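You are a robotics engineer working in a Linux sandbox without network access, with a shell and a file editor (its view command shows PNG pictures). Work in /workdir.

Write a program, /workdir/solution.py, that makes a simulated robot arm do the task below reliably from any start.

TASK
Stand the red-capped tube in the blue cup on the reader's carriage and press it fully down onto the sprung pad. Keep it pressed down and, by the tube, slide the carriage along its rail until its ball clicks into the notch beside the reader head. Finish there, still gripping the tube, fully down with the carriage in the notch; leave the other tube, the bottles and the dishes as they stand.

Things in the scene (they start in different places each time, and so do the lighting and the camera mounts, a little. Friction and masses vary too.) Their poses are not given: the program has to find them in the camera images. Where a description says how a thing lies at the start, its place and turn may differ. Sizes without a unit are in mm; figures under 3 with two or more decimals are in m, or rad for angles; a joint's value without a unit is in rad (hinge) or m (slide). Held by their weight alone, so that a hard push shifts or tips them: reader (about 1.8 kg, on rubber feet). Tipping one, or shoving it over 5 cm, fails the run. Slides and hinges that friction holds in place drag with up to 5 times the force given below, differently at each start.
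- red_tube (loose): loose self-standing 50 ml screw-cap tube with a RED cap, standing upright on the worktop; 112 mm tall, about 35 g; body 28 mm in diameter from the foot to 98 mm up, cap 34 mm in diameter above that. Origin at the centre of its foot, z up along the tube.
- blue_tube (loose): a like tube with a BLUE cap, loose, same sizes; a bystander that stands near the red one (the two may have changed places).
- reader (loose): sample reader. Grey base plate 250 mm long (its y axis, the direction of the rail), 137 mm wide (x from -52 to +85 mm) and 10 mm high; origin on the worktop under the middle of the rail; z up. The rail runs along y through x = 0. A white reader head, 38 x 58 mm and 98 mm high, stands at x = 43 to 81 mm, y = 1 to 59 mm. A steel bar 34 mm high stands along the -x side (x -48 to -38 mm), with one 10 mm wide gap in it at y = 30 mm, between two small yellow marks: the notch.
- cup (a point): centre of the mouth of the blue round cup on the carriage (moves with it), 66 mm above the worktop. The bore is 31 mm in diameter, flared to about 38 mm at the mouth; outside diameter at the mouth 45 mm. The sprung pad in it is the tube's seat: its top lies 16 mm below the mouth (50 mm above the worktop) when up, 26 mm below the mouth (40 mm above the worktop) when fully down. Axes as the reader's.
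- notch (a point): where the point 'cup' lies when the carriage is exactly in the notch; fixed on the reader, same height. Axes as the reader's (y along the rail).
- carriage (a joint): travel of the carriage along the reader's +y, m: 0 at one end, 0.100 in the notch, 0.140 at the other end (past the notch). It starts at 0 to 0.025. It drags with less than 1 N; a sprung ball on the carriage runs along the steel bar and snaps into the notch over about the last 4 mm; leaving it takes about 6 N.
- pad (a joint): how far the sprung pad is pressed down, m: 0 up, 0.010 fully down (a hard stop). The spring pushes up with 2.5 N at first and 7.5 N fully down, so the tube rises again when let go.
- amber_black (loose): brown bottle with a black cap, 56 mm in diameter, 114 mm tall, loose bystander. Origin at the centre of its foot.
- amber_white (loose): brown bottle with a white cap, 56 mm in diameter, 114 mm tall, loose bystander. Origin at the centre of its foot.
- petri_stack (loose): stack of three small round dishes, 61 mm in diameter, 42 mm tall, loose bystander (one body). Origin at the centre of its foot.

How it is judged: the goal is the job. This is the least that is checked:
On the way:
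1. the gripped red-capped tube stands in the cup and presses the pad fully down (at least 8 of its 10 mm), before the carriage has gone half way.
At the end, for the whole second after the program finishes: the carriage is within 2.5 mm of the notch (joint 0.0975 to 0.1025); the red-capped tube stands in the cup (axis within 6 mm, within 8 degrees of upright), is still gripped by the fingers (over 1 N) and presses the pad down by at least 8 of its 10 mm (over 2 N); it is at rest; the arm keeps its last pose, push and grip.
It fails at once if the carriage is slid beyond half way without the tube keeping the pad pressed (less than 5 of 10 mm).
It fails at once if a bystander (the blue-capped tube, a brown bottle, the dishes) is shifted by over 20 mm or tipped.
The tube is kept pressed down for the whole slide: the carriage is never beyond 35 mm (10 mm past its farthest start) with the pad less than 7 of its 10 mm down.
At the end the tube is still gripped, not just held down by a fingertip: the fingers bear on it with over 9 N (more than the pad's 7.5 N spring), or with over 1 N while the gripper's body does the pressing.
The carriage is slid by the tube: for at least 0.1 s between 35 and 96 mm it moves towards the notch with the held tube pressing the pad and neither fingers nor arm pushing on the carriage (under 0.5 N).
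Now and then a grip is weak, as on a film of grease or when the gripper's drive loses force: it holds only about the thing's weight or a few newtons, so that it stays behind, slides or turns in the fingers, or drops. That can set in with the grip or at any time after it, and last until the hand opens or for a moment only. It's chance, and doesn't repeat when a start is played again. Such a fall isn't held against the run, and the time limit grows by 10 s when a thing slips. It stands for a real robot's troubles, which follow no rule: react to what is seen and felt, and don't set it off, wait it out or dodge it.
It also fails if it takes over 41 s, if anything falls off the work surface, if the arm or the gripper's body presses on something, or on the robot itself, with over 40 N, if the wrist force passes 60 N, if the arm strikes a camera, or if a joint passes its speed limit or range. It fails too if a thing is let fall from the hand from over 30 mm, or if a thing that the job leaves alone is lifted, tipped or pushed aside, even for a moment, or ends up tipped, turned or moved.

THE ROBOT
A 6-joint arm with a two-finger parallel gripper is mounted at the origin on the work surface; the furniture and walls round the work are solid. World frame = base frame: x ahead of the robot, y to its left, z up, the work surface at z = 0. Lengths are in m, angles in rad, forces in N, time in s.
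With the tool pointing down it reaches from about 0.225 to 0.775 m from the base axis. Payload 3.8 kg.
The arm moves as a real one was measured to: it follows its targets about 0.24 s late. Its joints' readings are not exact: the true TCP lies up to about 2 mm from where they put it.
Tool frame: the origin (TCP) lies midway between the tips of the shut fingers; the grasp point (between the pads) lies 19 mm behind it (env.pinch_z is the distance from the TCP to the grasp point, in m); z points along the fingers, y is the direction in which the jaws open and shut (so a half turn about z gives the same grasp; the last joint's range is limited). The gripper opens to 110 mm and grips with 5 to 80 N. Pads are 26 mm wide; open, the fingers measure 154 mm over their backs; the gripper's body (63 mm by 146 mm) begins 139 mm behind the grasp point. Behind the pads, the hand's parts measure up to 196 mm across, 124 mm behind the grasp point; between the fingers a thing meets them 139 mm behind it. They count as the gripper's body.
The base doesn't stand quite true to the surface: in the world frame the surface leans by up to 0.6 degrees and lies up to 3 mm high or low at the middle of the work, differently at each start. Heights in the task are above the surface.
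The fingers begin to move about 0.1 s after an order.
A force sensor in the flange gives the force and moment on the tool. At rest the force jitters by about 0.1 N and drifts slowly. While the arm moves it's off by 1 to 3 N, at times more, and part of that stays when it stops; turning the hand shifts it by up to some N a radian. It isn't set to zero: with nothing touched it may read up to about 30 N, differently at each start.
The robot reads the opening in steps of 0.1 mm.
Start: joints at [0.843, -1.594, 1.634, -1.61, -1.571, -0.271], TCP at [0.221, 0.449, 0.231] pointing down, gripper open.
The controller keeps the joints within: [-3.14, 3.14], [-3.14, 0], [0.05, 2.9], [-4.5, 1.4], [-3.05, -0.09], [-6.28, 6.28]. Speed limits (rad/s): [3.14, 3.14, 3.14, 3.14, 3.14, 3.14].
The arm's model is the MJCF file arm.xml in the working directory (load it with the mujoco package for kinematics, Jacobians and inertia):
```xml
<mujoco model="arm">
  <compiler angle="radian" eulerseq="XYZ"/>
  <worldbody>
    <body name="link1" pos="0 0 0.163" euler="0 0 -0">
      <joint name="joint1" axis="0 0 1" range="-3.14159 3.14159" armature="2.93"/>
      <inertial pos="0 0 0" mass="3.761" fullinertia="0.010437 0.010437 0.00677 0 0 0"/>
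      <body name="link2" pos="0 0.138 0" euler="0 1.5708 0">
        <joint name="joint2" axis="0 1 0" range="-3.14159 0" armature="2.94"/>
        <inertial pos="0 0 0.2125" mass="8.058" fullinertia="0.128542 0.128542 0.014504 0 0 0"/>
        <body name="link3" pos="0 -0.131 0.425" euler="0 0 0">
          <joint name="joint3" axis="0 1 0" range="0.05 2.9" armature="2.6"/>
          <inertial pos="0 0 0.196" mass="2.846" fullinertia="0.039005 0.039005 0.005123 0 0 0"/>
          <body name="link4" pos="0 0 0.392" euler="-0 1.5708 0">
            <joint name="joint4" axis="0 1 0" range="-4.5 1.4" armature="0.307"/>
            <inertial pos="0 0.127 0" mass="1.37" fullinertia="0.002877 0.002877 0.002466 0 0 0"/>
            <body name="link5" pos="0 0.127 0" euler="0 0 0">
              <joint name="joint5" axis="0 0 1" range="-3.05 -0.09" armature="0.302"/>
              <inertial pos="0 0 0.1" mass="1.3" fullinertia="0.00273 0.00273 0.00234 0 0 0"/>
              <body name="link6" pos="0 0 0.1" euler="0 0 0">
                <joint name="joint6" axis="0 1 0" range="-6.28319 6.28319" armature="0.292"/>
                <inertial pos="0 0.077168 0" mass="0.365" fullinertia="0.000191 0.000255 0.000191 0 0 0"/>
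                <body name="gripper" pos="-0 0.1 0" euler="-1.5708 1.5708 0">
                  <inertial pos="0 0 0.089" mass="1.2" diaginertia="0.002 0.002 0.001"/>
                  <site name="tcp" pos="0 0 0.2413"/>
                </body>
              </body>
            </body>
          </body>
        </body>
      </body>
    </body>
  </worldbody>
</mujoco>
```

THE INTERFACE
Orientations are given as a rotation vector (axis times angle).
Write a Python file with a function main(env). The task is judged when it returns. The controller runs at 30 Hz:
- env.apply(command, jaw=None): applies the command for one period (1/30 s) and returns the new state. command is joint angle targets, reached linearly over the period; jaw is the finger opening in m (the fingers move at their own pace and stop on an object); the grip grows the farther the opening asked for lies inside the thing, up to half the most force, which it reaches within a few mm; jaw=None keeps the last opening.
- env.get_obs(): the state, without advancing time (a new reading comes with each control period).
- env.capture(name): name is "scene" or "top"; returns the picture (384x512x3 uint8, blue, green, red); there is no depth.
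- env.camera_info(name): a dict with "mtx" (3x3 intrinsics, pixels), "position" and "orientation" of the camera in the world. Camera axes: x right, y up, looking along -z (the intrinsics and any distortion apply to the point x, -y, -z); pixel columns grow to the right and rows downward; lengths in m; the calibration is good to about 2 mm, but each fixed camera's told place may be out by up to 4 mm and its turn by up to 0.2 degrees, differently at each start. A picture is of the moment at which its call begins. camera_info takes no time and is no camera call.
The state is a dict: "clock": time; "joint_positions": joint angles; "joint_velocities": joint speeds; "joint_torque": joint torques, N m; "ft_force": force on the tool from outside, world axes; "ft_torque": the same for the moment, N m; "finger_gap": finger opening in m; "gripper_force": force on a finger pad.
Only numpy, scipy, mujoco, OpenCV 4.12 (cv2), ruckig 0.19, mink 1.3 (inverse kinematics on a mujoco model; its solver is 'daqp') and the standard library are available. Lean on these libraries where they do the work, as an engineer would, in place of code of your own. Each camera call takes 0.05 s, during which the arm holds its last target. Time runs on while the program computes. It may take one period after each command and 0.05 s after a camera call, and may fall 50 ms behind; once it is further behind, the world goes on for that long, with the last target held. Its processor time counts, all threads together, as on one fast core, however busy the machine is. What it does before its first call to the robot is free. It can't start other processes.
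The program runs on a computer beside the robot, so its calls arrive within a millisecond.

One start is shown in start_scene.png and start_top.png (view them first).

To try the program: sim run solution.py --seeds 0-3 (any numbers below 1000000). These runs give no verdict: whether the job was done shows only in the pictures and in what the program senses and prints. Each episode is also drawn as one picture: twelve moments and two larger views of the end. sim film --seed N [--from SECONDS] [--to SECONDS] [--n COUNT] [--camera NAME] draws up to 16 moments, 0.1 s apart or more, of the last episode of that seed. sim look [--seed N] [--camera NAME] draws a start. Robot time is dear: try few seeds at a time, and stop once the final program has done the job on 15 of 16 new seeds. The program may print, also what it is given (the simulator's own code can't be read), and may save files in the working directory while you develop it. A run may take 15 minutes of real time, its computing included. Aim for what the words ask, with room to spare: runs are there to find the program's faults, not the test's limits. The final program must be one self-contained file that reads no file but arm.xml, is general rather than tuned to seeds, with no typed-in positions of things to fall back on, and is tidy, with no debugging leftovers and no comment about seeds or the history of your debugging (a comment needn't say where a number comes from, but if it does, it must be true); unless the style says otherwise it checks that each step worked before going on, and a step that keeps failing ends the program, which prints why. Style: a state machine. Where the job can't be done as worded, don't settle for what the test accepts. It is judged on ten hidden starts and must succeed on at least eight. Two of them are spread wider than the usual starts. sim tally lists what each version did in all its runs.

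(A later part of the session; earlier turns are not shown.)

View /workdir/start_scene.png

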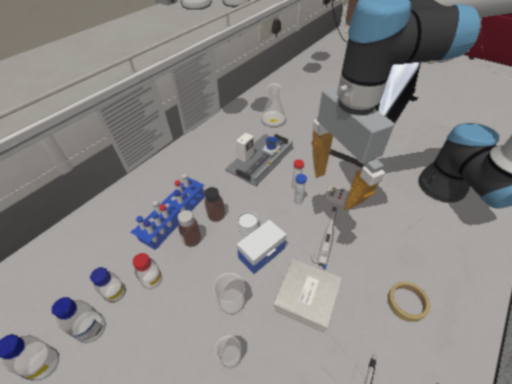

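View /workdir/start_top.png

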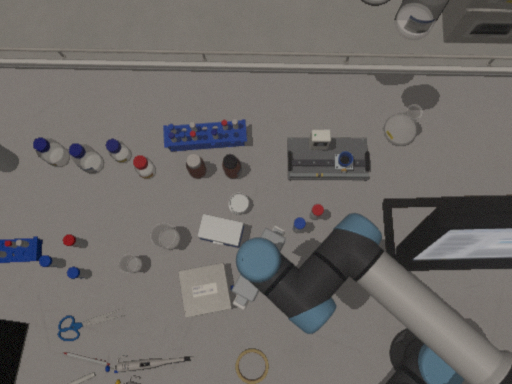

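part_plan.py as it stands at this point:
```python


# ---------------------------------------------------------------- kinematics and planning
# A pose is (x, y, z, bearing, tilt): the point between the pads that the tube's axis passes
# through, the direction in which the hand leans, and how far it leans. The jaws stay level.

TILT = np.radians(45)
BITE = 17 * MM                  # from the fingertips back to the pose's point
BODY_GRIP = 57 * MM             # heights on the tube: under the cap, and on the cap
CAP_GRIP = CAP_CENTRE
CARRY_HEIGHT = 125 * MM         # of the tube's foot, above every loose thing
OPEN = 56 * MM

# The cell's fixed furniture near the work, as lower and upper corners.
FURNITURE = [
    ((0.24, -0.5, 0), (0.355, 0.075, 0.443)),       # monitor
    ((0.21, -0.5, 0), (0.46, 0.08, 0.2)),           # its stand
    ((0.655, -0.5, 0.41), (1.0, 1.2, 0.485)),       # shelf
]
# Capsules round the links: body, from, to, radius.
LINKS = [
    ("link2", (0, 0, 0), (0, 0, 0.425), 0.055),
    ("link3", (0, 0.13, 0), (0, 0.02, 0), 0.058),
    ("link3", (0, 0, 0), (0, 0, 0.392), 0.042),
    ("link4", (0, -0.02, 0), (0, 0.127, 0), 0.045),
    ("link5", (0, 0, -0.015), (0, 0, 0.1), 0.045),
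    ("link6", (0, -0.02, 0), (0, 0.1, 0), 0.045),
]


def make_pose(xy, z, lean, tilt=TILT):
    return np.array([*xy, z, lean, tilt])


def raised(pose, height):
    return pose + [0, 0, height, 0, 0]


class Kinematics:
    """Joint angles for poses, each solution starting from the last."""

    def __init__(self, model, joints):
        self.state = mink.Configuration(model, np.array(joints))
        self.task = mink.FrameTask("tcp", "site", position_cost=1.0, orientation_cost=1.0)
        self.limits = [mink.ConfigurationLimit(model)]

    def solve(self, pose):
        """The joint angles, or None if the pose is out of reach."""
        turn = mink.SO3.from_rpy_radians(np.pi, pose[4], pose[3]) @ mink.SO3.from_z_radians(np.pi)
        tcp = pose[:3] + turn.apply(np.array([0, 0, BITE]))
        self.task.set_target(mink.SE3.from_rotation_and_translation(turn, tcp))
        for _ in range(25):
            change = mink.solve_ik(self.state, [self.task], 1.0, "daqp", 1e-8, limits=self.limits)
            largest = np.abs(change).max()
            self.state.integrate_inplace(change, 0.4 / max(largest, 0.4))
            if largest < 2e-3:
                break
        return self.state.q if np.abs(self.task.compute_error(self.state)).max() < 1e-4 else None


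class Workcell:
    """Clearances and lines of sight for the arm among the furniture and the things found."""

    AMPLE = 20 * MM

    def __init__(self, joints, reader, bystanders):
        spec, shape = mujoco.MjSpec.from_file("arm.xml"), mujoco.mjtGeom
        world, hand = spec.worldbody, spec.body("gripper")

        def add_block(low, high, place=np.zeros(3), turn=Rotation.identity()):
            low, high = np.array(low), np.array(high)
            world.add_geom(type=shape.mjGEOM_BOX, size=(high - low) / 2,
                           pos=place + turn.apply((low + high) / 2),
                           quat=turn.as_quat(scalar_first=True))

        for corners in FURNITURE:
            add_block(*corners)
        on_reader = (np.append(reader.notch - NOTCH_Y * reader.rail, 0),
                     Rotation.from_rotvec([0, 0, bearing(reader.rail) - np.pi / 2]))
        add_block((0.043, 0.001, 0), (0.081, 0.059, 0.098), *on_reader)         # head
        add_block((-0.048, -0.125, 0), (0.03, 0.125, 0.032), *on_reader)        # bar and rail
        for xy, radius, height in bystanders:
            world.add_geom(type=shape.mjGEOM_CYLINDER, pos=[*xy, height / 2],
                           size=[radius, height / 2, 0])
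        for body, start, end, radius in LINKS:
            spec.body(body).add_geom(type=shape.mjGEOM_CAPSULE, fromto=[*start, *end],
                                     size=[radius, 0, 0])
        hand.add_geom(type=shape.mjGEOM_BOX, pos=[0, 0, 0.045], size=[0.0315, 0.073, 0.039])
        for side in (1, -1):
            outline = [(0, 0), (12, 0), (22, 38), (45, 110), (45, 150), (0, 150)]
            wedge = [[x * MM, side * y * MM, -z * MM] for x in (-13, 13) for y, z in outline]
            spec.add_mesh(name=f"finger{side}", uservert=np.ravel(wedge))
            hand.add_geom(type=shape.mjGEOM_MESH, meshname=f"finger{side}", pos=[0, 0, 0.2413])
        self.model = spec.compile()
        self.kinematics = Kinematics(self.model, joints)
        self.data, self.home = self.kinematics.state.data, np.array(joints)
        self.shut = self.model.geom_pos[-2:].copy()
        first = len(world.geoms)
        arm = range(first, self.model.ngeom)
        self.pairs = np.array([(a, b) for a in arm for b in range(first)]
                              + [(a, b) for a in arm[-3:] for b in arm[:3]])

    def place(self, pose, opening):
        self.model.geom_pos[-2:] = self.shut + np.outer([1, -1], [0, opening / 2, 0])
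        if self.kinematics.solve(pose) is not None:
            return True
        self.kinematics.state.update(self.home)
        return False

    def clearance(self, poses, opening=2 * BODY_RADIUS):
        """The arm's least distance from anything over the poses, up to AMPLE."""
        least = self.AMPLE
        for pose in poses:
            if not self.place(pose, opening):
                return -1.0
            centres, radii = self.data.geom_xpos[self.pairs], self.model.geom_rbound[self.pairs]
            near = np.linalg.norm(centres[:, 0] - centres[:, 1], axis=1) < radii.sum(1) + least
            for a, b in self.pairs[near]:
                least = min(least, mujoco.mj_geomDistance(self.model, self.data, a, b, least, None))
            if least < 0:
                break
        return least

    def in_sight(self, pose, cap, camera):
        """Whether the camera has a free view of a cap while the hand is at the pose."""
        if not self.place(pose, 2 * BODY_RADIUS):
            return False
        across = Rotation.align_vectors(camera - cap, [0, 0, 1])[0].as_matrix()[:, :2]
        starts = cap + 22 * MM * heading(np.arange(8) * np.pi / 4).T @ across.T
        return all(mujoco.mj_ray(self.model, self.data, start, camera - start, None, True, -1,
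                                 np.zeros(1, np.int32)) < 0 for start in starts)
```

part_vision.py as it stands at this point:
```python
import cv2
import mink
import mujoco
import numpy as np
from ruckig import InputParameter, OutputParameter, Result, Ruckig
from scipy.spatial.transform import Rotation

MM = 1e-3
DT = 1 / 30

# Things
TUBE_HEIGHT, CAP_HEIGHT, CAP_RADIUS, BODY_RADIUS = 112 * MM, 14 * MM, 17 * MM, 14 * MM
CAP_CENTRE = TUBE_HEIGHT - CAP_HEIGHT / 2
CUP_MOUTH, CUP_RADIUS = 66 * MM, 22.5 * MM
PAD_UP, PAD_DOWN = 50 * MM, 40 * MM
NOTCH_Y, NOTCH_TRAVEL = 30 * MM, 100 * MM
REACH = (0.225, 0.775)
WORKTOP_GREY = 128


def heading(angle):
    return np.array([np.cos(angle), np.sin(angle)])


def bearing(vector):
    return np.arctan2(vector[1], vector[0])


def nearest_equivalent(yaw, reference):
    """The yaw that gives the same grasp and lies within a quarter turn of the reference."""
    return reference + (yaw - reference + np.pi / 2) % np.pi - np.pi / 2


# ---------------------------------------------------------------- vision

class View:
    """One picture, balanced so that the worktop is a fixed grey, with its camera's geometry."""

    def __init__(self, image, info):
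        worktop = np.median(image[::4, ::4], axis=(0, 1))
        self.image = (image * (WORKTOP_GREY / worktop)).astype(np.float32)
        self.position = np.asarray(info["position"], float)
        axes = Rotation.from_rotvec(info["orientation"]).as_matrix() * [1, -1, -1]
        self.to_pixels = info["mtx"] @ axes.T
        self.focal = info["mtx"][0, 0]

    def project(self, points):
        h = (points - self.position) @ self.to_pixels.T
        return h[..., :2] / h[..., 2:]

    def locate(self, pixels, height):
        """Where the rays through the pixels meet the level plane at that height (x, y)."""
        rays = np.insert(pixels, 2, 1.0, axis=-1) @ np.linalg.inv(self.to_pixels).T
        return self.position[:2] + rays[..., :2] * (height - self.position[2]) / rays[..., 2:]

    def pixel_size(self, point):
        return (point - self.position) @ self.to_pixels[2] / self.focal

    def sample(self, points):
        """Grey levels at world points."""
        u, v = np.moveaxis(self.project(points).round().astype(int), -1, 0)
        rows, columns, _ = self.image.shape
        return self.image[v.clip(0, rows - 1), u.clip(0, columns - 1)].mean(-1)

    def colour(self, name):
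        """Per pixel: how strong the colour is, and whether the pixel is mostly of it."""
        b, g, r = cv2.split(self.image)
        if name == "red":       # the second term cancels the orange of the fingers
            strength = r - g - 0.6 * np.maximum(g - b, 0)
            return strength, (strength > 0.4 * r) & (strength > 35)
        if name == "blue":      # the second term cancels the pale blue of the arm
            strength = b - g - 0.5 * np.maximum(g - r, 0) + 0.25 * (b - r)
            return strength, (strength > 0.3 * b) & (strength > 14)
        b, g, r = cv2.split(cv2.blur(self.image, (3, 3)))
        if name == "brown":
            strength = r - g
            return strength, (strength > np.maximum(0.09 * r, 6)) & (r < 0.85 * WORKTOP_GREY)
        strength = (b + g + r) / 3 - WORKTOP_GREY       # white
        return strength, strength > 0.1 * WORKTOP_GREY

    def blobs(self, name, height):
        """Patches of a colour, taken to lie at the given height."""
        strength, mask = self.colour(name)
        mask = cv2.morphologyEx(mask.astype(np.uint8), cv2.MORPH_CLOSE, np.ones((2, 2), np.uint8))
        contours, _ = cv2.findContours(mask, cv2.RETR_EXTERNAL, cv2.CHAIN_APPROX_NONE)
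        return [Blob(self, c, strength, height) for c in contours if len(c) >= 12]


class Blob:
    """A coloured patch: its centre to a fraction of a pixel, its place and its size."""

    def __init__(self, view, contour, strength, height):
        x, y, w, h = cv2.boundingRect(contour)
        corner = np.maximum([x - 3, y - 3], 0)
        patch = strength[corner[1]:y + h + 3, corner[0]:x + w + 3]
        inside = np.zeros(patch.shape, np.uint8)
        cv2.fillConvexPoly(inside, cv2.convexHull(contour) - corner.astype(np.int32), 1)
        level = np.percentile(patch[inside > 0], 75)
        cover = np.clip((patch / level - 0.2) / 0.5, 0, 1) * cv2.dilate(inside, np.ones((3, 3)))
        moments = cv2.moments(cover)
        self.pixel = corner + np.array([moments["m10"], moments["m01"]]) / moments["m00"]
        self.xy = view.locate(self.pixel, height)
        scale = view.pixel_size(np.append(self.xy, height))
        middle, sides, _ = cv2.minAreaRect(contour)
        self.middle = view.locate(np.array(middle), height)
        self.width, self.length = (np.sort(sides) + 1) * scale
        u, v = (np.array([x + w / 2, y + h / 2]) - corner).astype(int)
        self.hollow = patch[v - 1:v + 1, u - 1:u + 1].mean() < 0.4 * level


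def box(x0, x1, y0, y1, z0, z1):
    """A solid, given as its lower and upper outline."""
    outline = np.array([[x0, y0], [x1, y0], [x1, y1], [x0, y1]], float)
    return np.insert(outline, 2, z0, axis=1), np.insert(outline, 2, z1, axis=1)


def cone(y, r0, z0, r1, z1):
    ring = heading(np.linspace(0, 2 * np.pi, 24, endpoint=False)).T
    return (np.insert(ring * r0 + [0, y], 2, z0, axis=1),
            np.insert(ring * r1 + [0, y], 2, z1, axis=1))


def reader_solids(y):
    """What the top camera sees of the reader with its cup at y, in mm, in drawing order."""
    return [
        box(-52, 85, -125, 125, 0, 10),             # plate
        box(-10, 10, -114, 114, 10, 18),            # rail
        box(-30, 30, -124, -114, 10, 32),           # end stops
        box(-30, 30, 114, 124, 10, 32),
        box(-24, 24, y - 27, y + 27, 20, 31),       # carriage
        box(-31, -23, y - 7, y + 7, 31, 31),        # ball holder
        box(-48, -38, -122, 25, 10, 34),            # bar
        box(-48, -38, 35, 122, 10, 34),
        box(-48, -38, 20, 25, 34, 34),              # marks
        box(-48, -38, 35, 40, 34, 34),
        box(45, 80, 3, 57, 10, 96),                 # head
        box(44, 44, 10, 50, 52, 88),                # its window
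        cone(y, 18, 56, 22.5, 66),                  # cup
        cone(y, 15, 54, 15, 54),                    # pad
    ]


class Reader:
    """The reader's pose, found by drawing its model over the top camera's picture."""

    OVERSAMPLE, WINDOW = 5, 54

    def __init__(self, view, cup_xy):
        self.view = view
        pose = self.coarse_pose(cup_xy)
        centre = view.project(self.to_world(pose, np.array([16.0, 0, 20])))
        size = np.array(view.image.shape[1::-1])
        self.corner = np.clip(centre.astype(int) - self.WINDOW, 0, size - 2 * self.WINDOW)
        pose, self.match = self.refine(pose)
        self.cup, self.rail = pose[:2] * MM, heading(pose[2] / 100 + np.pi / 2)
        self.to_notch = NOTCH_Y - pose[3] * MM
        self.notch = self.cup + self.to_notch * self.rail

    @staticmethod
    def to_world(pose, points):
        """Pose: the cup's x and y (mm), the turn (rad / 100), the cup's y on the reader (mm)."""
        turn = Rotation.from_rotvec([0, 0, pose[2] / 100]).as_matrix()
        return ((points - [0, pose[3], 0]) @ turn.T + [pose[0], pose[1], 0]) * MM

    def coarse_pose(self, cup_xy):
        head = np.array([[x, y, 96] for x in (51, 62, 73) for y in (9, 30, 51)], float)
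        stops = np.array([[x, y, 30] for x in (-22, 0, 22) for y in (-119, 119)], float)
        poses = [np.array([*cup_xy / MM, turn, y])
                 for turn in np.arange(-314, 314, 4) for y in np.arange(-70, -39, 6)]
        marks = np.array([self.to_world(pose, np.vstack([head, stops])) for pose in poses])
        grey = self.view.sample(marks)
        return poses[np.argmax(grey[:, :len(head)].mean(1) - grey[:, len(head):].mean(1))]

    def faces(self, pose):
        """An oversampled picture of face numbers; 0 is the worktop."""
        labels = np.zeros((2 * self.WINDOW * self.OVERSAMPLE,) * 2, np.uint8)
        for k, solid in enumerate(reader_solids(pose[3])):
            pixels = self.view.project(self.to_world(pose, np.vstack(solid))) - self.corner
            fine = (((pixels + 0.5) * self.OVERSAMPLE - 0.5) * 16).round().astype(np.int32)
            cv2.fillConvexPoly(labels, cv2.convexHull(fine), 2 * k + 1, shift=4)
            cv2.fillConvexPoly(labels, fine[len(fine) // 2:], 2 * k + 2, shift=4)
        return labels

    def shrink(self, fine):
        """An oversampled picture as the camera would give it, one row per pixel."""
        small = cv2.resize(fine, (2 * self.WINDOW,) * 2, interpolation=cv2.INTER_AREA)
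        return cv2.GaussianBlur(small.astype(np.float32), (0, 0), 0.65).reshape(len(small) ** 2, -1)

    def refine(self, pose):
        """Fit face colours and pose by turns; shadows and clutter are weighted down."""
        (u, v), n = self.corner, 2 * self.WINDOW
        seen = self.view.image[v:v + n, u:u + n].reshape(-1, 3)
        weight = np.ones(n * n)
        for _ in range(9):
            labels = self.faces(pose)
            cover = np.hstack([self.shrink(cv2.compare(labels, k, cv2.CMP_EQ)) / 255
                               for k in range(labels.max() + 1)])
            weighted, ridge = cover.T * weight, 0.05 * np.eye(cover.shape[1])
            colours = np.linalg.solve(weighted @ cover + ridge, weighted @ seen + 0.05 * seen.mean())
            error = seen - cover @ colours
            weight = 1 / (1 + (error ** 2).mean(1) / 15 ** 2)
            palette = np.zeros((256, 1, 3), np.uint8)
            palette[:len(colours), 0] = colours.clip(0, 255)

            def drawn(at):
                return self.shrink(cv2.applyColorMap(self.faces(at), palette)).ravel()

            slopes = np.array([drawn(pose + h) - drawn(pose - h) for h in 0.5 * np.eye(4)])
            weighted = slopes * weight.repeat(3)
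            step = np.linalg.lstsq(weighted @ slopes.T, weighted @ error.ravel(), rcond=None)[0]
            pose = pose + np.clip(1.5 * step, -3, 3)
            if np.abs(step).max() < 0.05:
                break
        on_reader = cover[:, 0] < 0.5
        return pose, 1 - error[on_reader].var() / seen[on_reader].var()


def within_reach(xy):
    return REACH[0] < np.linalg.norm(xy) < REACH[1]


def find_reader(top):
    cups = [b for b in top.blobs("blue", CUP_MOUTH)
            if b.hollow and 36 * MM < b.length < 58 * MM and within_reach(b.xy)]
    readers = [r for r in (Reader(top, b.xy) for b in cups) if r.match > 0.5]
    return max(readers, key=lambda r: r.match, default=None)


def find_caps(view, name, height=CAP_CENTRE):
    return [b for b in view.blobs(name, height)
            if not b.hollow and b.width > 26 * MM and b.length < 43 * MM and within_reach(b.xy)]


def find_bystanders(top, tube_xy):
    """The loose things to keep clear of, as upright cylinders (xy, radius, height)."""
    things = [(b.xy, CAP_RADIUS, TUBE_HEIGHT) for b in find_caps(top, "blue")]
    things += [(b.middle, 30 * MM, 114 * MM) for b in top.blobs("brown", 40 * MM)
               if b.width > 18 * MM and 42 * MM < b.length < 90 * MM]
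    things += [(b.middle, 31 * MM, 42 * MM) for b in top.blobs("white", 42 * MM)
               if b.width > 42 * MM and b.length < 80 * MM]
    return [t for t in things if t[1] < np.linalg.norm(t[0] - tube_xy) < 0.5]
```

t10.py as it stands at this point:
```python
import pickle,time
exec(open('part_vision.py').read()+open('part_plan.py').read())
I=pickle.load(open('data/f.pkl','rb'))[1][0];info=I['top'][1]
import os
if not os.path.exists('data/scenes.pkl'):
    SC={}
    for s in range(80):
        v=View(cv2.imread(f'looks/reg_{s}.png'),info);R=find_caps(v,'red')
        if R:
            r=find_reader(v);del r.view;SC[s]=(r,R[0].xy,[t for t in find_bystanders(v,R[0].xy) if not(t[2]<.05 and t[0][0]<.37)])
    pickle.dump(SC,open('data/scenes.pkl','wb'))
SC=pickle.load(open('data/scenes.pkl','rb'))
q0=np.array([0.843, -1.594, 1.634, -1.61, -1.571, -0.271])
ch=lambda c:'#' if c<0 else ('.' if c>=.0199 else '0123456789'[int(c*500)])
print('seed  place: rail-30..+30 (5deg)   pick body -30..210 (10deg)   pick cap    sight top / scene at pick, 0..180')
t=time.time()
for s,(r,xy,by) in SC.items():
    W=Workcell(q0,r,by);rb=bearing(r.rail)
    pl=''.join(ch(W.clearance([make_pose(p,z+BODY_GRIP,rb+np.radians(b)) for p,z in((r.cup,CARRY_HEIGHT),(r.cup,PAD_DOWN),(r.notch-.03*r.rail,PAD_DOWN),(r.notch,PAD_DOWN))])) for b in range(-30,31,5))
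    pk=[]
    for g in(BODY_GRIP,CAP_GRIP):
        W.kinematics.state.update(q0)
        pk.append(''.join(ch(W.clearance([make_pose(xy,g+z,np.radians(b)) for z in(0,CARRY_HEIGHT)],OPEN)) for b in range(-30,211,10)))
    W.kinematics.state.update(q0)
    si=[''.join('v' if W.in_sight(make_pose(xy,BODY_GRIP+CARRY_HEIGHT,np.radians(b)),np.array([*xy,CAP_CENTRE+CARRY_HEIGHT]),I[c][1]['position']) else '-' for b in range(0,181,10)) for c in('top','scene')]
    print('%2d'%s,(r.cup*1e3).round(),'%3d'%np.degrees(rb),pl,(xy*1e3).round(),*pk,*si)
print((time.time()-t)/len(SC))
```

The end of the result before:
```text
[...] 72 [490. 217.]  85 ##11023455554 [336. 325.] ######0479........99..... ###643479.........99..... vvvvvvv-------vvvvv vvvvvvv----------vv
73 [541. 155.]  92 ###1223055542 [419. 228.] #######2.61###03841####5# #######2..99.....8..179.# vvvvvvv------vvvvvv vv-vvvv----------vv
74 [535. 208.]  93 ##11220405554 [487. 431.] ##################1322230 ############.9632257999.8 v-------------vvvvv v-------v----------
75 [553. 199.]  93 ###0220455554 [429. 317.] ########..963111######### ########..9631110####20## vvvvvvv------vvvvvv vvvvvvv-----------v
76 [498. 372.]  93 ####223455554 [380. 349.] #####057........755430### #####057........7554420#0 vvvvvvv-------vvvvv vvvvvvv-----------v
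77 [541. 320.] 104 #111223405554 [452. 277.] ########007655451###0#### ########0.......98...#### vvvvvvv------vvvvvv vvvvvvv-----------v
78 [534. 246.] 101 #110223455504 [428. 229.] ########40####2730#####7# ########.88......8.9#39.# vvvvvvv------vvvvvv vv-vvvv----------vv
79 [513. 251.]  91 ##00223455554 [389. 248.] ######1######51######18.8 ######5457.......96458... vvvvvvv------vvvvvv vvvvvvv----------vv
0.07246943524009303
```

```bash
cd /workdir; cat > part_plan.py <<'E'


# ---------------------------------------------------------------- kinematics and planning
# A pose is (x, y, z, lean, tilt): the point between the pads that the tube's axis passes
# through, the bearing towards which the hand leans, and how far it leans. The jaws stay level.
# The hand has to lean, for upright it would bring the forearm down on the monitor.

Grip = namedtuple("Grip", "height tilt")
BODY_GRIP = Grip(57 * MM, np.radians(45))       # just under the cap: stiff enough for the slide
CAP_GRIPS = [Grip(CAP_CENTRE, np.radians(tilt)) for tilt in (45, 25, 0)]    # for tight places
BITE = 17 * MM                  # from the fingertips back to the pose's point
OPEN, SHUT = 54 * MM, 14 * MM   # openings asked of the jaws
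CARRY_HEIGHT = 125 * MM         # of the tube's foot: above every loose thing

# The cell's fixed furniture near the work, as lower and upper corners.
FURNITURE = [
    ((0.24, -0.5, 0), (0.355, 0.075, 0.443)),       # monitor
    ((0.21, -0.5, 0), (0.46, 0.08, 0.2)),           # its stand
    ((0.655, -0.5, 0.41), (1.0, 1.2, 0.485)),       # shelf
]
# Capsules round the links: body, from, to, radius.
LINKS = [
    ("link2", (0, 0, 0), (0, 0, 0.425), 0.055),
    ("link3", (0, 0.13, 0), (0, 0.02, 0), 0.058),
    ("link3", (0, 0, 0), (0, 0, 0.392), 0.042),
    ("link4", (0, -0.02, 0), (0, 0.127, 0), 0.045),
    ("link5", (0, 0, -0.015), (0, 0, 0.1), 0.045),
    ("link6", (0, -0.02, 0), (0, 0.1, 0), 0.045),
]


def holding(xy, foot_height, lean, grip):
    """The pose that holds the tube with its foot at the given place."""
    return np.array([*xy, foot_height + grip.height, lean, grip.tilt])


def moved(pose, xy=(0, 0), z=0):
    return pose + [*xy, z, 0, 0]


def hand_points(opening):
    """Points on the gripper's body and fingers, from the TCP in tool axes."""
    body = [(x, y, -z) for x in (-31.5, 0, 31.5) for y in np.linspace(-73, 73, 11)
            for z in (158, 184, 210, 236)]
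    behind_tip = np.arange(0, 151, 7.5)
    thickness = np.interp(behind_tip, [0, 38, 110], [10, 22, 44])
    fingers = [(x, side * (opening / MM / 2 + share * t), -z) for z, t in zip(behind_tip, thickness)
               for x in (-13, 13) for side in (-1, 1) for share in (0, 0.5, 1)]
    return np.array(body + fingers) * MM


def box_distance(points, low, high):
    return np.linalg.norm(points - np.clip(points, low, high), axis=1)


class Kinematics:
    """Joint angles for poses, each solution starting from the last."""

    def __init__(self, model, joints):
        self.state = mink.Configuration(model, np.array(joints))
        self.task = mink.FrameTask("tcp", "site", position_cost=1.0, orientation_cost=1.0)
        self.limits = [mink.ConfigurationLimit(model)]

    def solve(self, pose):
        """The joint angles, or None if the pose is out of reach."""
        turn = mink.SO3.from_rpy_radians(np.pi, pose[4], pose[3]) @ mink.SO3.from_z_radians(np.pi)
        tcp = pose[:3] + turn.apply(np.array([0, 0, BITE]))
        self.task.set_target(mink.SE3.from_rotation_and_translation(turn, tcp))
        before = self.state.q
        for _ in range(25):
            change = mink.solve_ik(self.state, [self.task], 1.0, "daqp", 1e-8, limits=self.limits)
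            largest = np.abs(change).max()
            self.state.integrate_inplace(change, 0.4 / max(largest, 0.4))
            if largest < 2e-3:
                break
        if np.abs(self.task.compute_error(self.state)).max() < 1e-4:
            return self.state.q
        self.state.update(before)
        return None


class Workcell:
    """Clearances and lines of sight for the arm among the furniture and the things found."""

    AMPLE = 16 * MM

    def __init__(self, model, joints, reader, bystanders):
        self.kinematics = Kinematics(model, joints)
        self.reader, self.bystanders = reader, bystanders
        self.hands = {opening: hand_points(opening) for opening in (OPEN, 2 * BODY_RADIUS)}
        self.links = [(body, np.linspace(start, end, 24)) for body, start, end, _ in LINKS]
        self.radii = np.r_[np.repeat([link[3] for link in LINKS], 24), np.zeros(len(self.hands[OPEN]))]

    def spheres(self, pose, opening):
        """Centres of the spheres that stand for the arm, or None if the pose is out of reach."""
        if self.kinematics.solve(pose) is None:
            return None
        data = self.kinematics.state.data
        parts = [data.body(name).xpos + points @ data.body(name).xmat.reshape(3, 3).T
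                 for name, points in self.links]
        tcp = data.site("tcp")
        return np.vstack(parts + [tcp.xpos + self.hands[opening] @ tcp.xmat.reshape(3, 3).T])

    def clearance(self, poses, opening=2 * BODY_RADIUS):
        """The arm's least distance from anything over the poses, up to AMPLE."""
        least = self.AMPLE
        for pose in poses:
            points = self.spheres(pose, opening)
            if points is None:
                return 0.0
            on_reader = self.reader.to_local(points)
            distances = [box_distance(points, *corners) for corners in FURNITURE]
            distances += [box_distance(on_reader, *corners) for corners in (READER_HEAD, READER_BASE)]
            for xy, radius, height in self.bystanders:
                aside = np.linalg.norm(points[:, :2] - xy, axis=1) - radius
                distances.append(np.hypot(aside.clip(0), (points[:, 2] - height).clip(0)))
            least = min(least, (np.min(distances, axis=0) - self.radii).min())
            if least <= 0:
                return 0.0
        return least

    def in_sight(self, pose, cap, camera):
        """Whether the camera has a free view of a cap while the hand is at the pose."""
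        offsets = self.spheres(pose, 2 * BODY_RADIUS) - cap
        ray = (camera - cap) / np.linalg.norm(camera - cap)
        in_front = offsets @ ray > CAP_RADIUS
        aside = np.linalg.norm(np.cross(offsets, ray), axis=1) - self.radii
        return aside[in_front].min(initial=1) > CAP_RADIUS + 6 * MM

    def route(self, start, goal, opening=2 * BODY_RADIUS):
        """Waypoints to the goal: straight if there is room, else by the roomiest detour."""
        middle = (start + goal) / 2
        routes = [[goal], [np.r_[start[:3], goal[3:]], goal], [np.r_[goal[:3], start[3:]], goal]]
        routes += [[moved(middle, (x, y), z), goal] for x in (0, -0.06) for y in (0, 0.08) for z in (0, 0.05)]
        needed = min(self.clearance([start, goal], opening), 10 * MM) - MM
        best = (0.0, None)
        for waypoints in routes:
            legs = [np.linspace(a, b, 10)[1:] for a, b in zip([start] + waypoints, waypoints)]
            room = self.clearance(np.vstack(legs), opening)
            if room > best[0]:
                best = (room, waypoints)
            if room > max(needed, 0):
                break
        return best[1]

    def best_lean(self, leans, preferred, poses_for, opening):
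        """The roomiest lean, nearest the preferred one among equals: (lean, clearance)."""
        rooms = np.array([self.clearance(poses_for(lean), opening) for lean in leans])
        best = np.argmax(np.where(rooms > 0, rooms - 3 * MM * np.abs(leans - preferred), -1))
        return leans[best], rooms[best]

    def slide_lean(self):
        """The lean for pressing and sliding: about along the rail, clear of the reader's head."""
        reader, along = self.reader, bearing(self.reader.rail)
        places = [(reader.cup, CUP_MOUTH + 15 * MM)]
        places += [(xy, PAD_DOWN) for xy in np.linspace(reader.cup, reader.notch, 4)]
        return self.best_lean(along + np.radians(np.arange(-60, 61, 5)), along,
                              lambda lean: [holding(*at, lean, BODY_GRIP) for at in places],
                              2 * BODY_RADIUS)

    def transfer(self, tube_xy, slide_lean):
        """The grip and the leans at the tube and at the cup: (clearance, grip, lean, lean)."""
        leans = slide_lean + np.radians(np.arange(-120, 121, 10))
        options = []
        for grip in [BODY_GRIP] + CAP_GRIPS:
            pick, room = self.best_lean(
                leans, slide_lean,
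                lambda lean: [holding(tube_xy, z, lean, grip) for z in (0, CARRY_HEIGHT)], OPEN)
            place, cup_room = slide_lean, self.AMPLE
            if grip is not BODY_GRIP:
                place, cup_room = self.best_lean(
                    leans[6:-6], slide_lean,
                    lambda lean: [holding(self.reader.cup, z, lean, grip)
                                  for z in (PAD_UP, CARRY_HEIGHT)], OPEN)
            options.append((min(room, cup_room), grip, pick, place))
            if options[-1][0] > 11 * MM:
                break
        return max(options, key=lambda option: option[0])
E
python - <<'E'
s=open('/workdir/part_vision.py').read()
s="from collections import namedtuple\n\n"+s
s=s.replace("REACH = (0.225","READER_HEAD = ((0.043, 0.001, 0), (0.081, 0.059, 0.098))       # corners, in the reader's axes\nREADER_BASE = ((-0.048, -0.125, 0), (0.03, 0.125, 0.034))\nREACH = (0.225")
s=s.replace('''    @staticmethod
    def to_world''','''    def to_local(self, points):
        offset = points[:, :2] - self.notch
        return np.c_[offset @ self.across, offset @ self.rail + NOTCH_Y, points[:, 2]]

    @staticmethod
    def to_world''')
s=s.replace("        self.to_notch = NOTCH_Y","        self.across = heading(pose[2] / 100)\n        self.to_notch = NOTCH_Y")
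open('/workdir/part_vision.py','w').write(s)
E
cat > t10.py <<'E'
import pickle,time
exec(open('part_vision.py').read()+open('part_plan.py').read())
I=pickle.load(open('data/f.pkl','rb'))[1][0];info=I['top'][1]
import os
if not os.path.exists('data/scenes.pkl'):
    SC={}
    for s in range(80):
        v=View(cv2.imread(f'looks/reg_{s}.png'),info);R=find_caps(v,'red')
        if R:
            r=find_reader(v);del r.view;SC[s]=(r,R[0].xy,[t for t in find_bystanders(v,R[0].xy) if not(t[2]<.05 and t[0][0]<.37)])
    pickle.dump(SC,open('data/scenes.pkl','wb'))
SC=pickle.load(open('data/scenes.pkl','rb'))
q0=np.array([0.843, -1.594, 1.634, -1.61, -1.571, -0.271]);m=mujoco.MjModel.from_xml_path('arm.xml')
t=time.time();D=lambda a:round(np.degrees(a))
for s,(r,xy,by) in SC.items():
    W=Workcell(m,q0,r,by);sl,room=W.slide_lean();c,g,pk,pl=W.transfer(xy,sl)
    a=holding(xy,CARRY_HEIGHT,pk,g);r1=W.route(np.array([.053,.497,.248,1.47,0]),a,OPEN);r2=W.route(a,holding(r.cup,CARRY_HEIGHT,pl,g))
    si=[''.join('v' if W.in_sight(holding(xy,CARRY_HEIGHT,np.radians(b),g),np.array([*xy,CAP_CENTRE+CARRY_HEIGHT]),I[c][1]['position']) else '-' for b in range(0,181,10)) for c in('top','scene')]
    print('%2d'%s,(r.cup*1e3).round(),'rail',D(bearing(r.rail)),'slide',D(sl),round(room*1e3),(xy*1e3).round(),'grip',round(g.height*1e3),D(g.tilt),'pick',D(pk),'place',D(pl),'room',round(c*1e3),r1 and len(r1),r2 and len(r2),*si)
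print((time.time()-t)/len(SC))
E
rm data/scenes.pkl; OMP_NUM_THREADS=1 python t10.py
```

```text
Traceback (most recent call last):
  File "/workdir/t10.py", line 18, in <module>
    si=[''.join('v' if W.in_sight(holding(xy,CARRY_HEIGHT,np.radians(b),g),np.array([*xy,CAP_CENTRE+CARRY_HEIGHT]),I[c][1]['position']) else '-' for b in range(0,181,10)) for c in('top','scene')]
        ~~~~~~~^^^^^^^^^^^^^^^^^^^^^^^^^^^^^^^^^^^^^^^^^^^^^^^^^^^^^^^^^^^^^^^^^^^^^^^^^^^^^^^^^^^^^^^^^^^^^^^^^^^^^^^^^^^^^^^^^^^^^^^^^^^^^^^^^^^^^^^^^^^^^^^^^^^^^^^^^^^
  File "/workdir/t10.py", line 18, in <genexpr>
    si=[''.join('v' if W.in_sight(holding(xy,CARRY_HEIGHT,np.radians(b),g),np.array([*xy,CAP_CENTRE+CARRY_HEIGHT]),I[c][1]['position']) else '-' for b in range(0,181,10)) for c in('top','scene')]
                       ~~~~~~~~~~^^^^^^^^^^^^^^^^^^^^^^^^^^^^^^^^^^^^^^^^^^^^^^^^^^^^^^^^^^^^^^^^^^^^^^^^^^^^^^^^^^^^^^^^^^^^^^^^^^^^^^
  File "<string>", line 374, in in_sight
TypeError: unsupported operand type(s) for -: 'NoneType' and 'float'
```

```bash
cd /workdir; python - <<'E'
s=open('/workdir/part_plan.py').read()
s=s.replace('''        offsets = self.spheres(pose, 2 * BODY_RADIUS) - cap
''','''        points = self.spheres(pose, 2 * BODY_RADIUS)
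        if points is None:
            return False
        offsets = points - cap
''')
open('/workdir/part_plan.py','w').write(s)
E
OMP_NUM_THREADS=1 python t10.py
```

```text
 0 [531. 187.] rail 76 slide 91 13 [390. 185.] grip 57 45 pick 91 place 91 room 16 1 1 vvvvvv------vvvvvvv v-----------------v
 1 [455. 296.] rail 128 slide 143 13 [366. 241.] grip 57 45 pick 143 place 143 room 16 1 1 vvvvvvv------vvvvvv vv-----------------
 2 [528. 205.] rail 76 slide 91 13 [469. 372.] grip 57 45 pick 101 place 91 room 16 1 1 vvvvvvv-------vvvvv vvvvvvvv-----------
 3 [561. 157.] rail 103 slide 113 13 [430. 282.] grip 105 45 pick 213 place 113 room 16 1 None ------------------- -------------------
 4 [529. 281.] rail 80 slide 95 13 [392. 181.] grip 57 45 pick 95 place 95 room 16 1 1 vvvvvv------vvvvvvv v-----------------v
 5 [534. 254.] rail 90 slide 105 13 [482. 132.] grip 57 45 pick 85 place 105 room 14 1 1 vvvvvv------vvvvvvv -vvvvv-------------
 6 [468. 330.] rail 90 slide 105 13 [356. 323.] grip 57 45 pick 105 place 105 room 16 1 1 vvvvvvv-------vvvvv vvvvvvv-----------v
 7 [480. 195.] rail 76 slide 91 13 [305. 334.] grip 57 45 pick 91 place 91 room 16 1 1 vvvvvvv-------vvvvv vvvvvv-----------vv
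 8 [565. 213.] rail 97 slide 112 13 [426. 342.] grip 57 45 pick 102 place 112 room 16 1 1 vvvvvvv-------vvvvv vvvvvvv-----------v
 9 [484. 199.] rail 104 slide 119 13 [343. 352.] grip 57 45 pick 129 place 119 room 16 1 1 vvvvvvv-------vvvvv vvvvvvv-----------v
10 [553. 184.] rail 82 slide 97 13 [451. 297.] grip 57 45 pick 67 place 97 room 13 1 1 vvvvvvv------vvvvvv vvvvvvv-----------v
11 [495. 188.] rail 63 slide 78 13 [379. 310.] grip 57 45 pick 128 place 78 room 16 1 1 vvvvvvv-------vvvvv vvvvvvv-----------v
12 [460. 226.] rail 63 slide 78 13 [420. 379.] grip 57 45 pick 78 place 78 room 16 1 1 vvvvvvv-------vvvvv vvvvvvv-----------v
13 [494. 184.] rail 81 slide 96 13 [392. 278.] grip 57 45 pick 206 place 96 room 16 1 2 vvvvvvv------vvvvvv vvvvvvv-----------v
14 [545. 226.] rail 79 slide 94 13 [481. 392.] grip 57 45 pick 124 place 94 room 16 1 1 vv------------vvvvv vv-----v-----------
15 [519. 363.] rail 99 slide 114 13 [466. 135.] grip 57 45 pick 84 place 114 room 16 1 1 vvvvvv------vvvvvvv v-----------------v
16 [511. 259.] rail 68 slide 83 13 [437. 359.] grip 57 45 pick 83 place 83 room 16 1 1 vvvvvvv-------vvvvv vvvvvvv-----------v
17 [530. 244.] rail 91 slide 106 13 [298. 358.] grip 57 45 pick 106 place 106 room 16 1 1 vvvvvvv-------vvvvv vvvvvv-----------vv
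19 [486. 256.] rail 78 slide 93 13 [388. 382.] grip 57 45 pick 93 place 93 room 16 1 1 vvvvvvv-------vvvvv vvvvvvv-----------v
20 [525. 281.] rail 74 slide 89 13 [400. 374.] grip 57 45 pick -31 place 89 room 0 None None vvv---------------- vvv----------------
21 [551. 217.] rail 90 slide 105 13 [437. 225.] grip 57 45 pick 105 place 105 room 16 1 1 vvvvvv-------vvvvvv vv-----------------
22 [531. 218.] rail 80 slide 95 13 [354. 236.] grip 57 45 pick 185 place 95 room 16 1 1 vvvvvvv------vvvvvv vv-----------------
23 [546. 165.] rail 86 slide 101 13 [464. 378.] grip 57 45 pick 101 place 101 room 16 1 1 vvvvvvv-------vvvvv vvvvvvvv-----------
24 [448. 314.] rail 88 slide 103 13 [399. 190.] grip 57 45 pick 103 place 103 room 16 1 1 vvvvvv------vvvvvvv v-----------------v
25 [541. 249.] rail 94 slide 109 13 [416. 300.] grip 105 45 pick 219 place 109 room 16 1 2 ------------------- -------------------
26 [547. 327.] rail 108 slide 123 13 [408. 418.] grip 57 45 pick 123 place 123 room 16 1 1 vvvvvvv-------vvvvv vvvvvvvv----------v
28 [554. 194.] rail 84 slide 99 13 [470. 347.] grip 57 45 pick 99 place 99 room 14 1 1 vvvvvvv-------vvvvv vvvvvvv------------
29 [512. 312.] rail 73 slide 88 13 [382. 282.] grip 57 45 pick 208 place 88 room 16 1 1 vvvvvvv------vvvvvv vvvvvvv-----------v
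30 [471. 226.] rail 77 slide 92 13 [297. 336.] grip 57 45 pick 152 place 92 room 16 1 1 vvvvvvv-------vvvvv vvvvvv-----------vv
31 [534. 249.] rail 103 slide 118 13 [412. 293.] grip 57 45 pick 118 place 118 room 16 1 1 vvvvvvv------vvvvvv vvvvvvv-----------v
32 [506. 207.] rail 97 slide 112 13 [351. 256.] grip 57 45 pick 182 place 112 room 16 1 1 vvvvvvv------vvvvvv vvvvvv-----------vv
33 [558. 271.] rail 94 slide 109 13 [456. 301.] grip 57 45 pick 69 place 109 room 16 1 1 vvvvvvv------vvvvvv vvvvvvv-----------v
34 [470. 215.] rail 94 slide 109 13 [354. 362.] grip 57 45 pick 109 place 109 room 16 1 1 vvvvvvv-------vvvvv vvvvvvv-----------v
35 [555. 227.] rail 123 slide 138 13 [392. 303.] grip 57 45 pick 168 place 138 room 16 1 1 vvvvvvv------vvvvvv vvvvvvv-----------v
36 [516. 240.] rail 105 slide 120 13 [364. 390.] grip 57 45 pick 120 place 120 room 16 1 1 vvvvvvv-------vvvvv vvvvvvv-----------v
37 [508. 256.] rail 93 slide 108 13 [418. 146.] grip 57 45 pick 108 place 108 room 16 1 1 vvvvvv------vvvvvvv v-----------------v
38 [494. 196.] rail 77 slide 92 13 [370. 288.] grip 57 45 pick 92 place 92 room 16 1 1 vvvvvvv------vvvvvv vvvvvvv-----------v
39 [570. 170.] rail 88 slide 103 13 [404. 299.] grip 57 45 pick 103 place 103 room 16 1 1 vvvvvvv------vvvvvv vvvvvvv-----------v
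40 [473. 213.] rail 68 slide 83 13 [385. 266.] grip 57 45 pick 83 place 83 room 16 1 1 vvvvvvv------vvvvvv vvvvvv------------v
41 [540. 374.] rail 131 slide 146 13 [465. 250.] grip 57 45 pick 86 place 146 room 16 None 1 vvvvvv-------vvvvvv vvvvvvv-----------v
42 [526. 268.] rail 115 slide 130 13 [397. 292.] grip 57 45 pick 130 place 130 room 16 1 1 vvvvvvv------vvvvvv vvvvvvv-----------v
43 [541. 294.] rail 96 slide 111 13 [384. 231.] grip 105 45 pick 201 place 111 room 8 1 2 ------------------- -------------------
44 [505. 290.] rail 130 slide 145 13 [444. 209.] grip 57 45 pick 135 place 145 room 14 1 1 vvvvvv-------vvvvvv v-----------------v
45 [491. 282.] rail 91 slide 106 13 [450. 155.] grip 57 45 pick 106 place 106 room 16 1 1 vvvvvv------vvvvvvv v-----------------v
46 [540. 213.] rail 78 slide 93 13 [404. 326.] grip 57 45 pick 93 place 93 room 16 1 1 vvvvvvv-------vvvvv vvvvvvv-----------v
47 [524. 307.] rail 86 slide 101 13 [379. 280.] grip 57 45 pick 101 place 101 room 16 1 1 vvvvvvv------vvvvvv vvvvvvv-----------v
48 [564. 175.] rail 90 slide 105 13 [446. 280.] grip 105 25 pick 105 place 105 room 16 1 1 ------------------- -------------------
49 [524. 271.] rail 92 slide 107 13 [430. 236.] grip 105 45 pick 197 place 107 room 16 1 2 ------------------- -------------------
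50 [564. 251.] rail 91 slide 106 13 [434. 251.] grip 57 45 pick 66 place 106 room 16 1 1 vvvvvvv------vvvvvv vvvvvvv-----------v
51 [498. 344.] rail 94 slide 109 13 [378. 287.] grip 57 45 pick 179 place 109 room 16 1 1 vvvvvvv------vvvvvv vvvvvvv-----------v
52 [517. 193.] rail 74 slide 89 13 [424. 245.] grip 57 45 pick 99 place 89 room 16 1 1 vvvvvvv------vvvvvv vvvvvv------------v
53 [526. 314.] rail 114 slide 129 13 [402. 305.] grip 57 45 pick 39 place 129 room 16 1 1 vvvvvvv------vvvvvv vvvvvvv-----------v
54 [491. 287.] rail 78 slide 93 13 [420. 194.] grip 57 45 pick 93 place 93 room 16 1 1 vvvvvv------vvvvvvv v-----------------v
55 [556. 277.] rail 94 slide 109 13 [452. 256.] grip 57 45 pick 109 place 109 room 16 1 1 vvvvvvv------vvvvvv vvvvvvv-----------v
56 [504. 211.] rail 104 slide 119 13 [345. 325.] grip 57 45 pick 119 place 119 room 16 1 1 vvvvvvv-------vvvvv vvvvvvv-----------v
57 [567. 156.] rail 98 slide 113 13 [372. 245.] grip 57 45 pick 113 place 113 room 16 1 1 vvvvvvv------vvvvvv vvvvvv------------v
58 [438. 325.] rail 75 slide 90 13 [478. 150.] grip 57 45 pick 90 place 90 room 16 1 1 vvvvvv------vvvvvvv v------------------
59 [456. 341.] rail 90 slide 105 13 [498. 209.] grip 57 45 pick 105 place 105 room 16 1 1 vvvvvv------vvvvvvv v------------------
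61 [549. 272.] rail 109 slide 124 13 [402. 268.] grip 57 45 pick 124 place 124 room 16 1 1 vvvvvvv------vvvvvv vvvvvvv-----------v
62 [510. 213.] rail 86 slide 101 13 [413. 365.] grip 57 45 pick 101 place 101 room 16 1 1 vvvvvvv-------vvvvv vvvvvvv-----------v
63 [572. 199.] rail 92 slide 107 13 [465. 325.] grip 57 45 pick 107 place 107 room 16 1 1 vvvvvvv------vvvvvv vvvvvvv-----------v
64 [548. 297.] rail 106 slide 121 13 [470. 217.] grip 57 45 pick 141 place 121 room 16 1 1 vvvvvv-------vvvvvv v------------------
65 [508. 228.] rail 97 slide 112 13 [428. 438.] grip 57 45 pick 112 place 112 room 16 1 1 vvv---v-------vvvvv vvv---vv-----------
66 [458. 196.] rail 77 slide 92 13 [440. 445.] grip 57 45 pick 192 place 92 room 16 1 1 vv------------vvvvv vv-----------------
68 [543. 350.] rail 116 slide 131 13 [464. 289.] grip 57 45 pick 61 place 131 room 4 1 1 vvvvvvv------vvvvvv vvvvvvv-----------v
69 [519. 240.] rail 100 slide 115 13 [382. 400.] grip 57 45 pick 115 place 115 room 16 1 1 vvvvvvv-------vvvvv vvvvvvv-----------v
70 [533. 363.] rail 125 slide 140 13 [393. 270.] grip 57 45 pick 140 place 140 room 16 1 1 vvvvvvv------vvvvvv vvvvvvv-----------v
71 [537. 139.] rail 98 slide 108 12 [354. 257.] grip 57 45 pick 148 place 108 room 16 1 1 vvvvvvv------vvvvvv vvvvvv-----------vv
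72 [490. 217.] rail 86 slide 101 13 [336. 325.] grip 57 45 pick 101 place 101 room 16 1 1 vvvvvvv-------vvvvv vvvvvv-----------vv
73 [541. 155.] rail 92 slide 107 13 [419. 228.] grip 57 45 pick 57 place 107 room 16 1 1 vvvvvvv------vvvvvv vv-----------------
74 [535. 208.] rail 93 slide 108 13 [487. 431.] grip 105 45 pick 188 place 108 room 16 1 1 ------------------- -------------------
75 [553. 199.] rail 93 slide 108 13 [429. 317.] grip 57 45 pick 68 place 108 room 16 1 1 vvvvvvv------vvvvvv vvvvvvv-----------v
76 [498. 372.] rail 94 slide 109 13 [380. 349.] grip 57 45 pick 109 place 109 room 16 1 1 vvvvvvv-------vvvvv vvvvvvv-----------v
77 [541. 320.] rail 105 slide 120 13 [452. 277.] grip 57 45 pick 70 place 120 room 16 1 1 vvvvvvv------vvvvvv vvvvvvv-----------v
78 [534. 246.] rail 102 slide 117 13 [428. 229.] grip 57 45 pick 47 place 117 room 15 1 1 vvvvvvv------vvvvvv vv-----------------
79 [513. 251.] rail 92 slide 107 13 [389. 248.] grip 57 45 pick 197 place 107 room 16 1 2 vvvvvvv------vvvvvv vvvvvv------------v
0.13575429351706253
```

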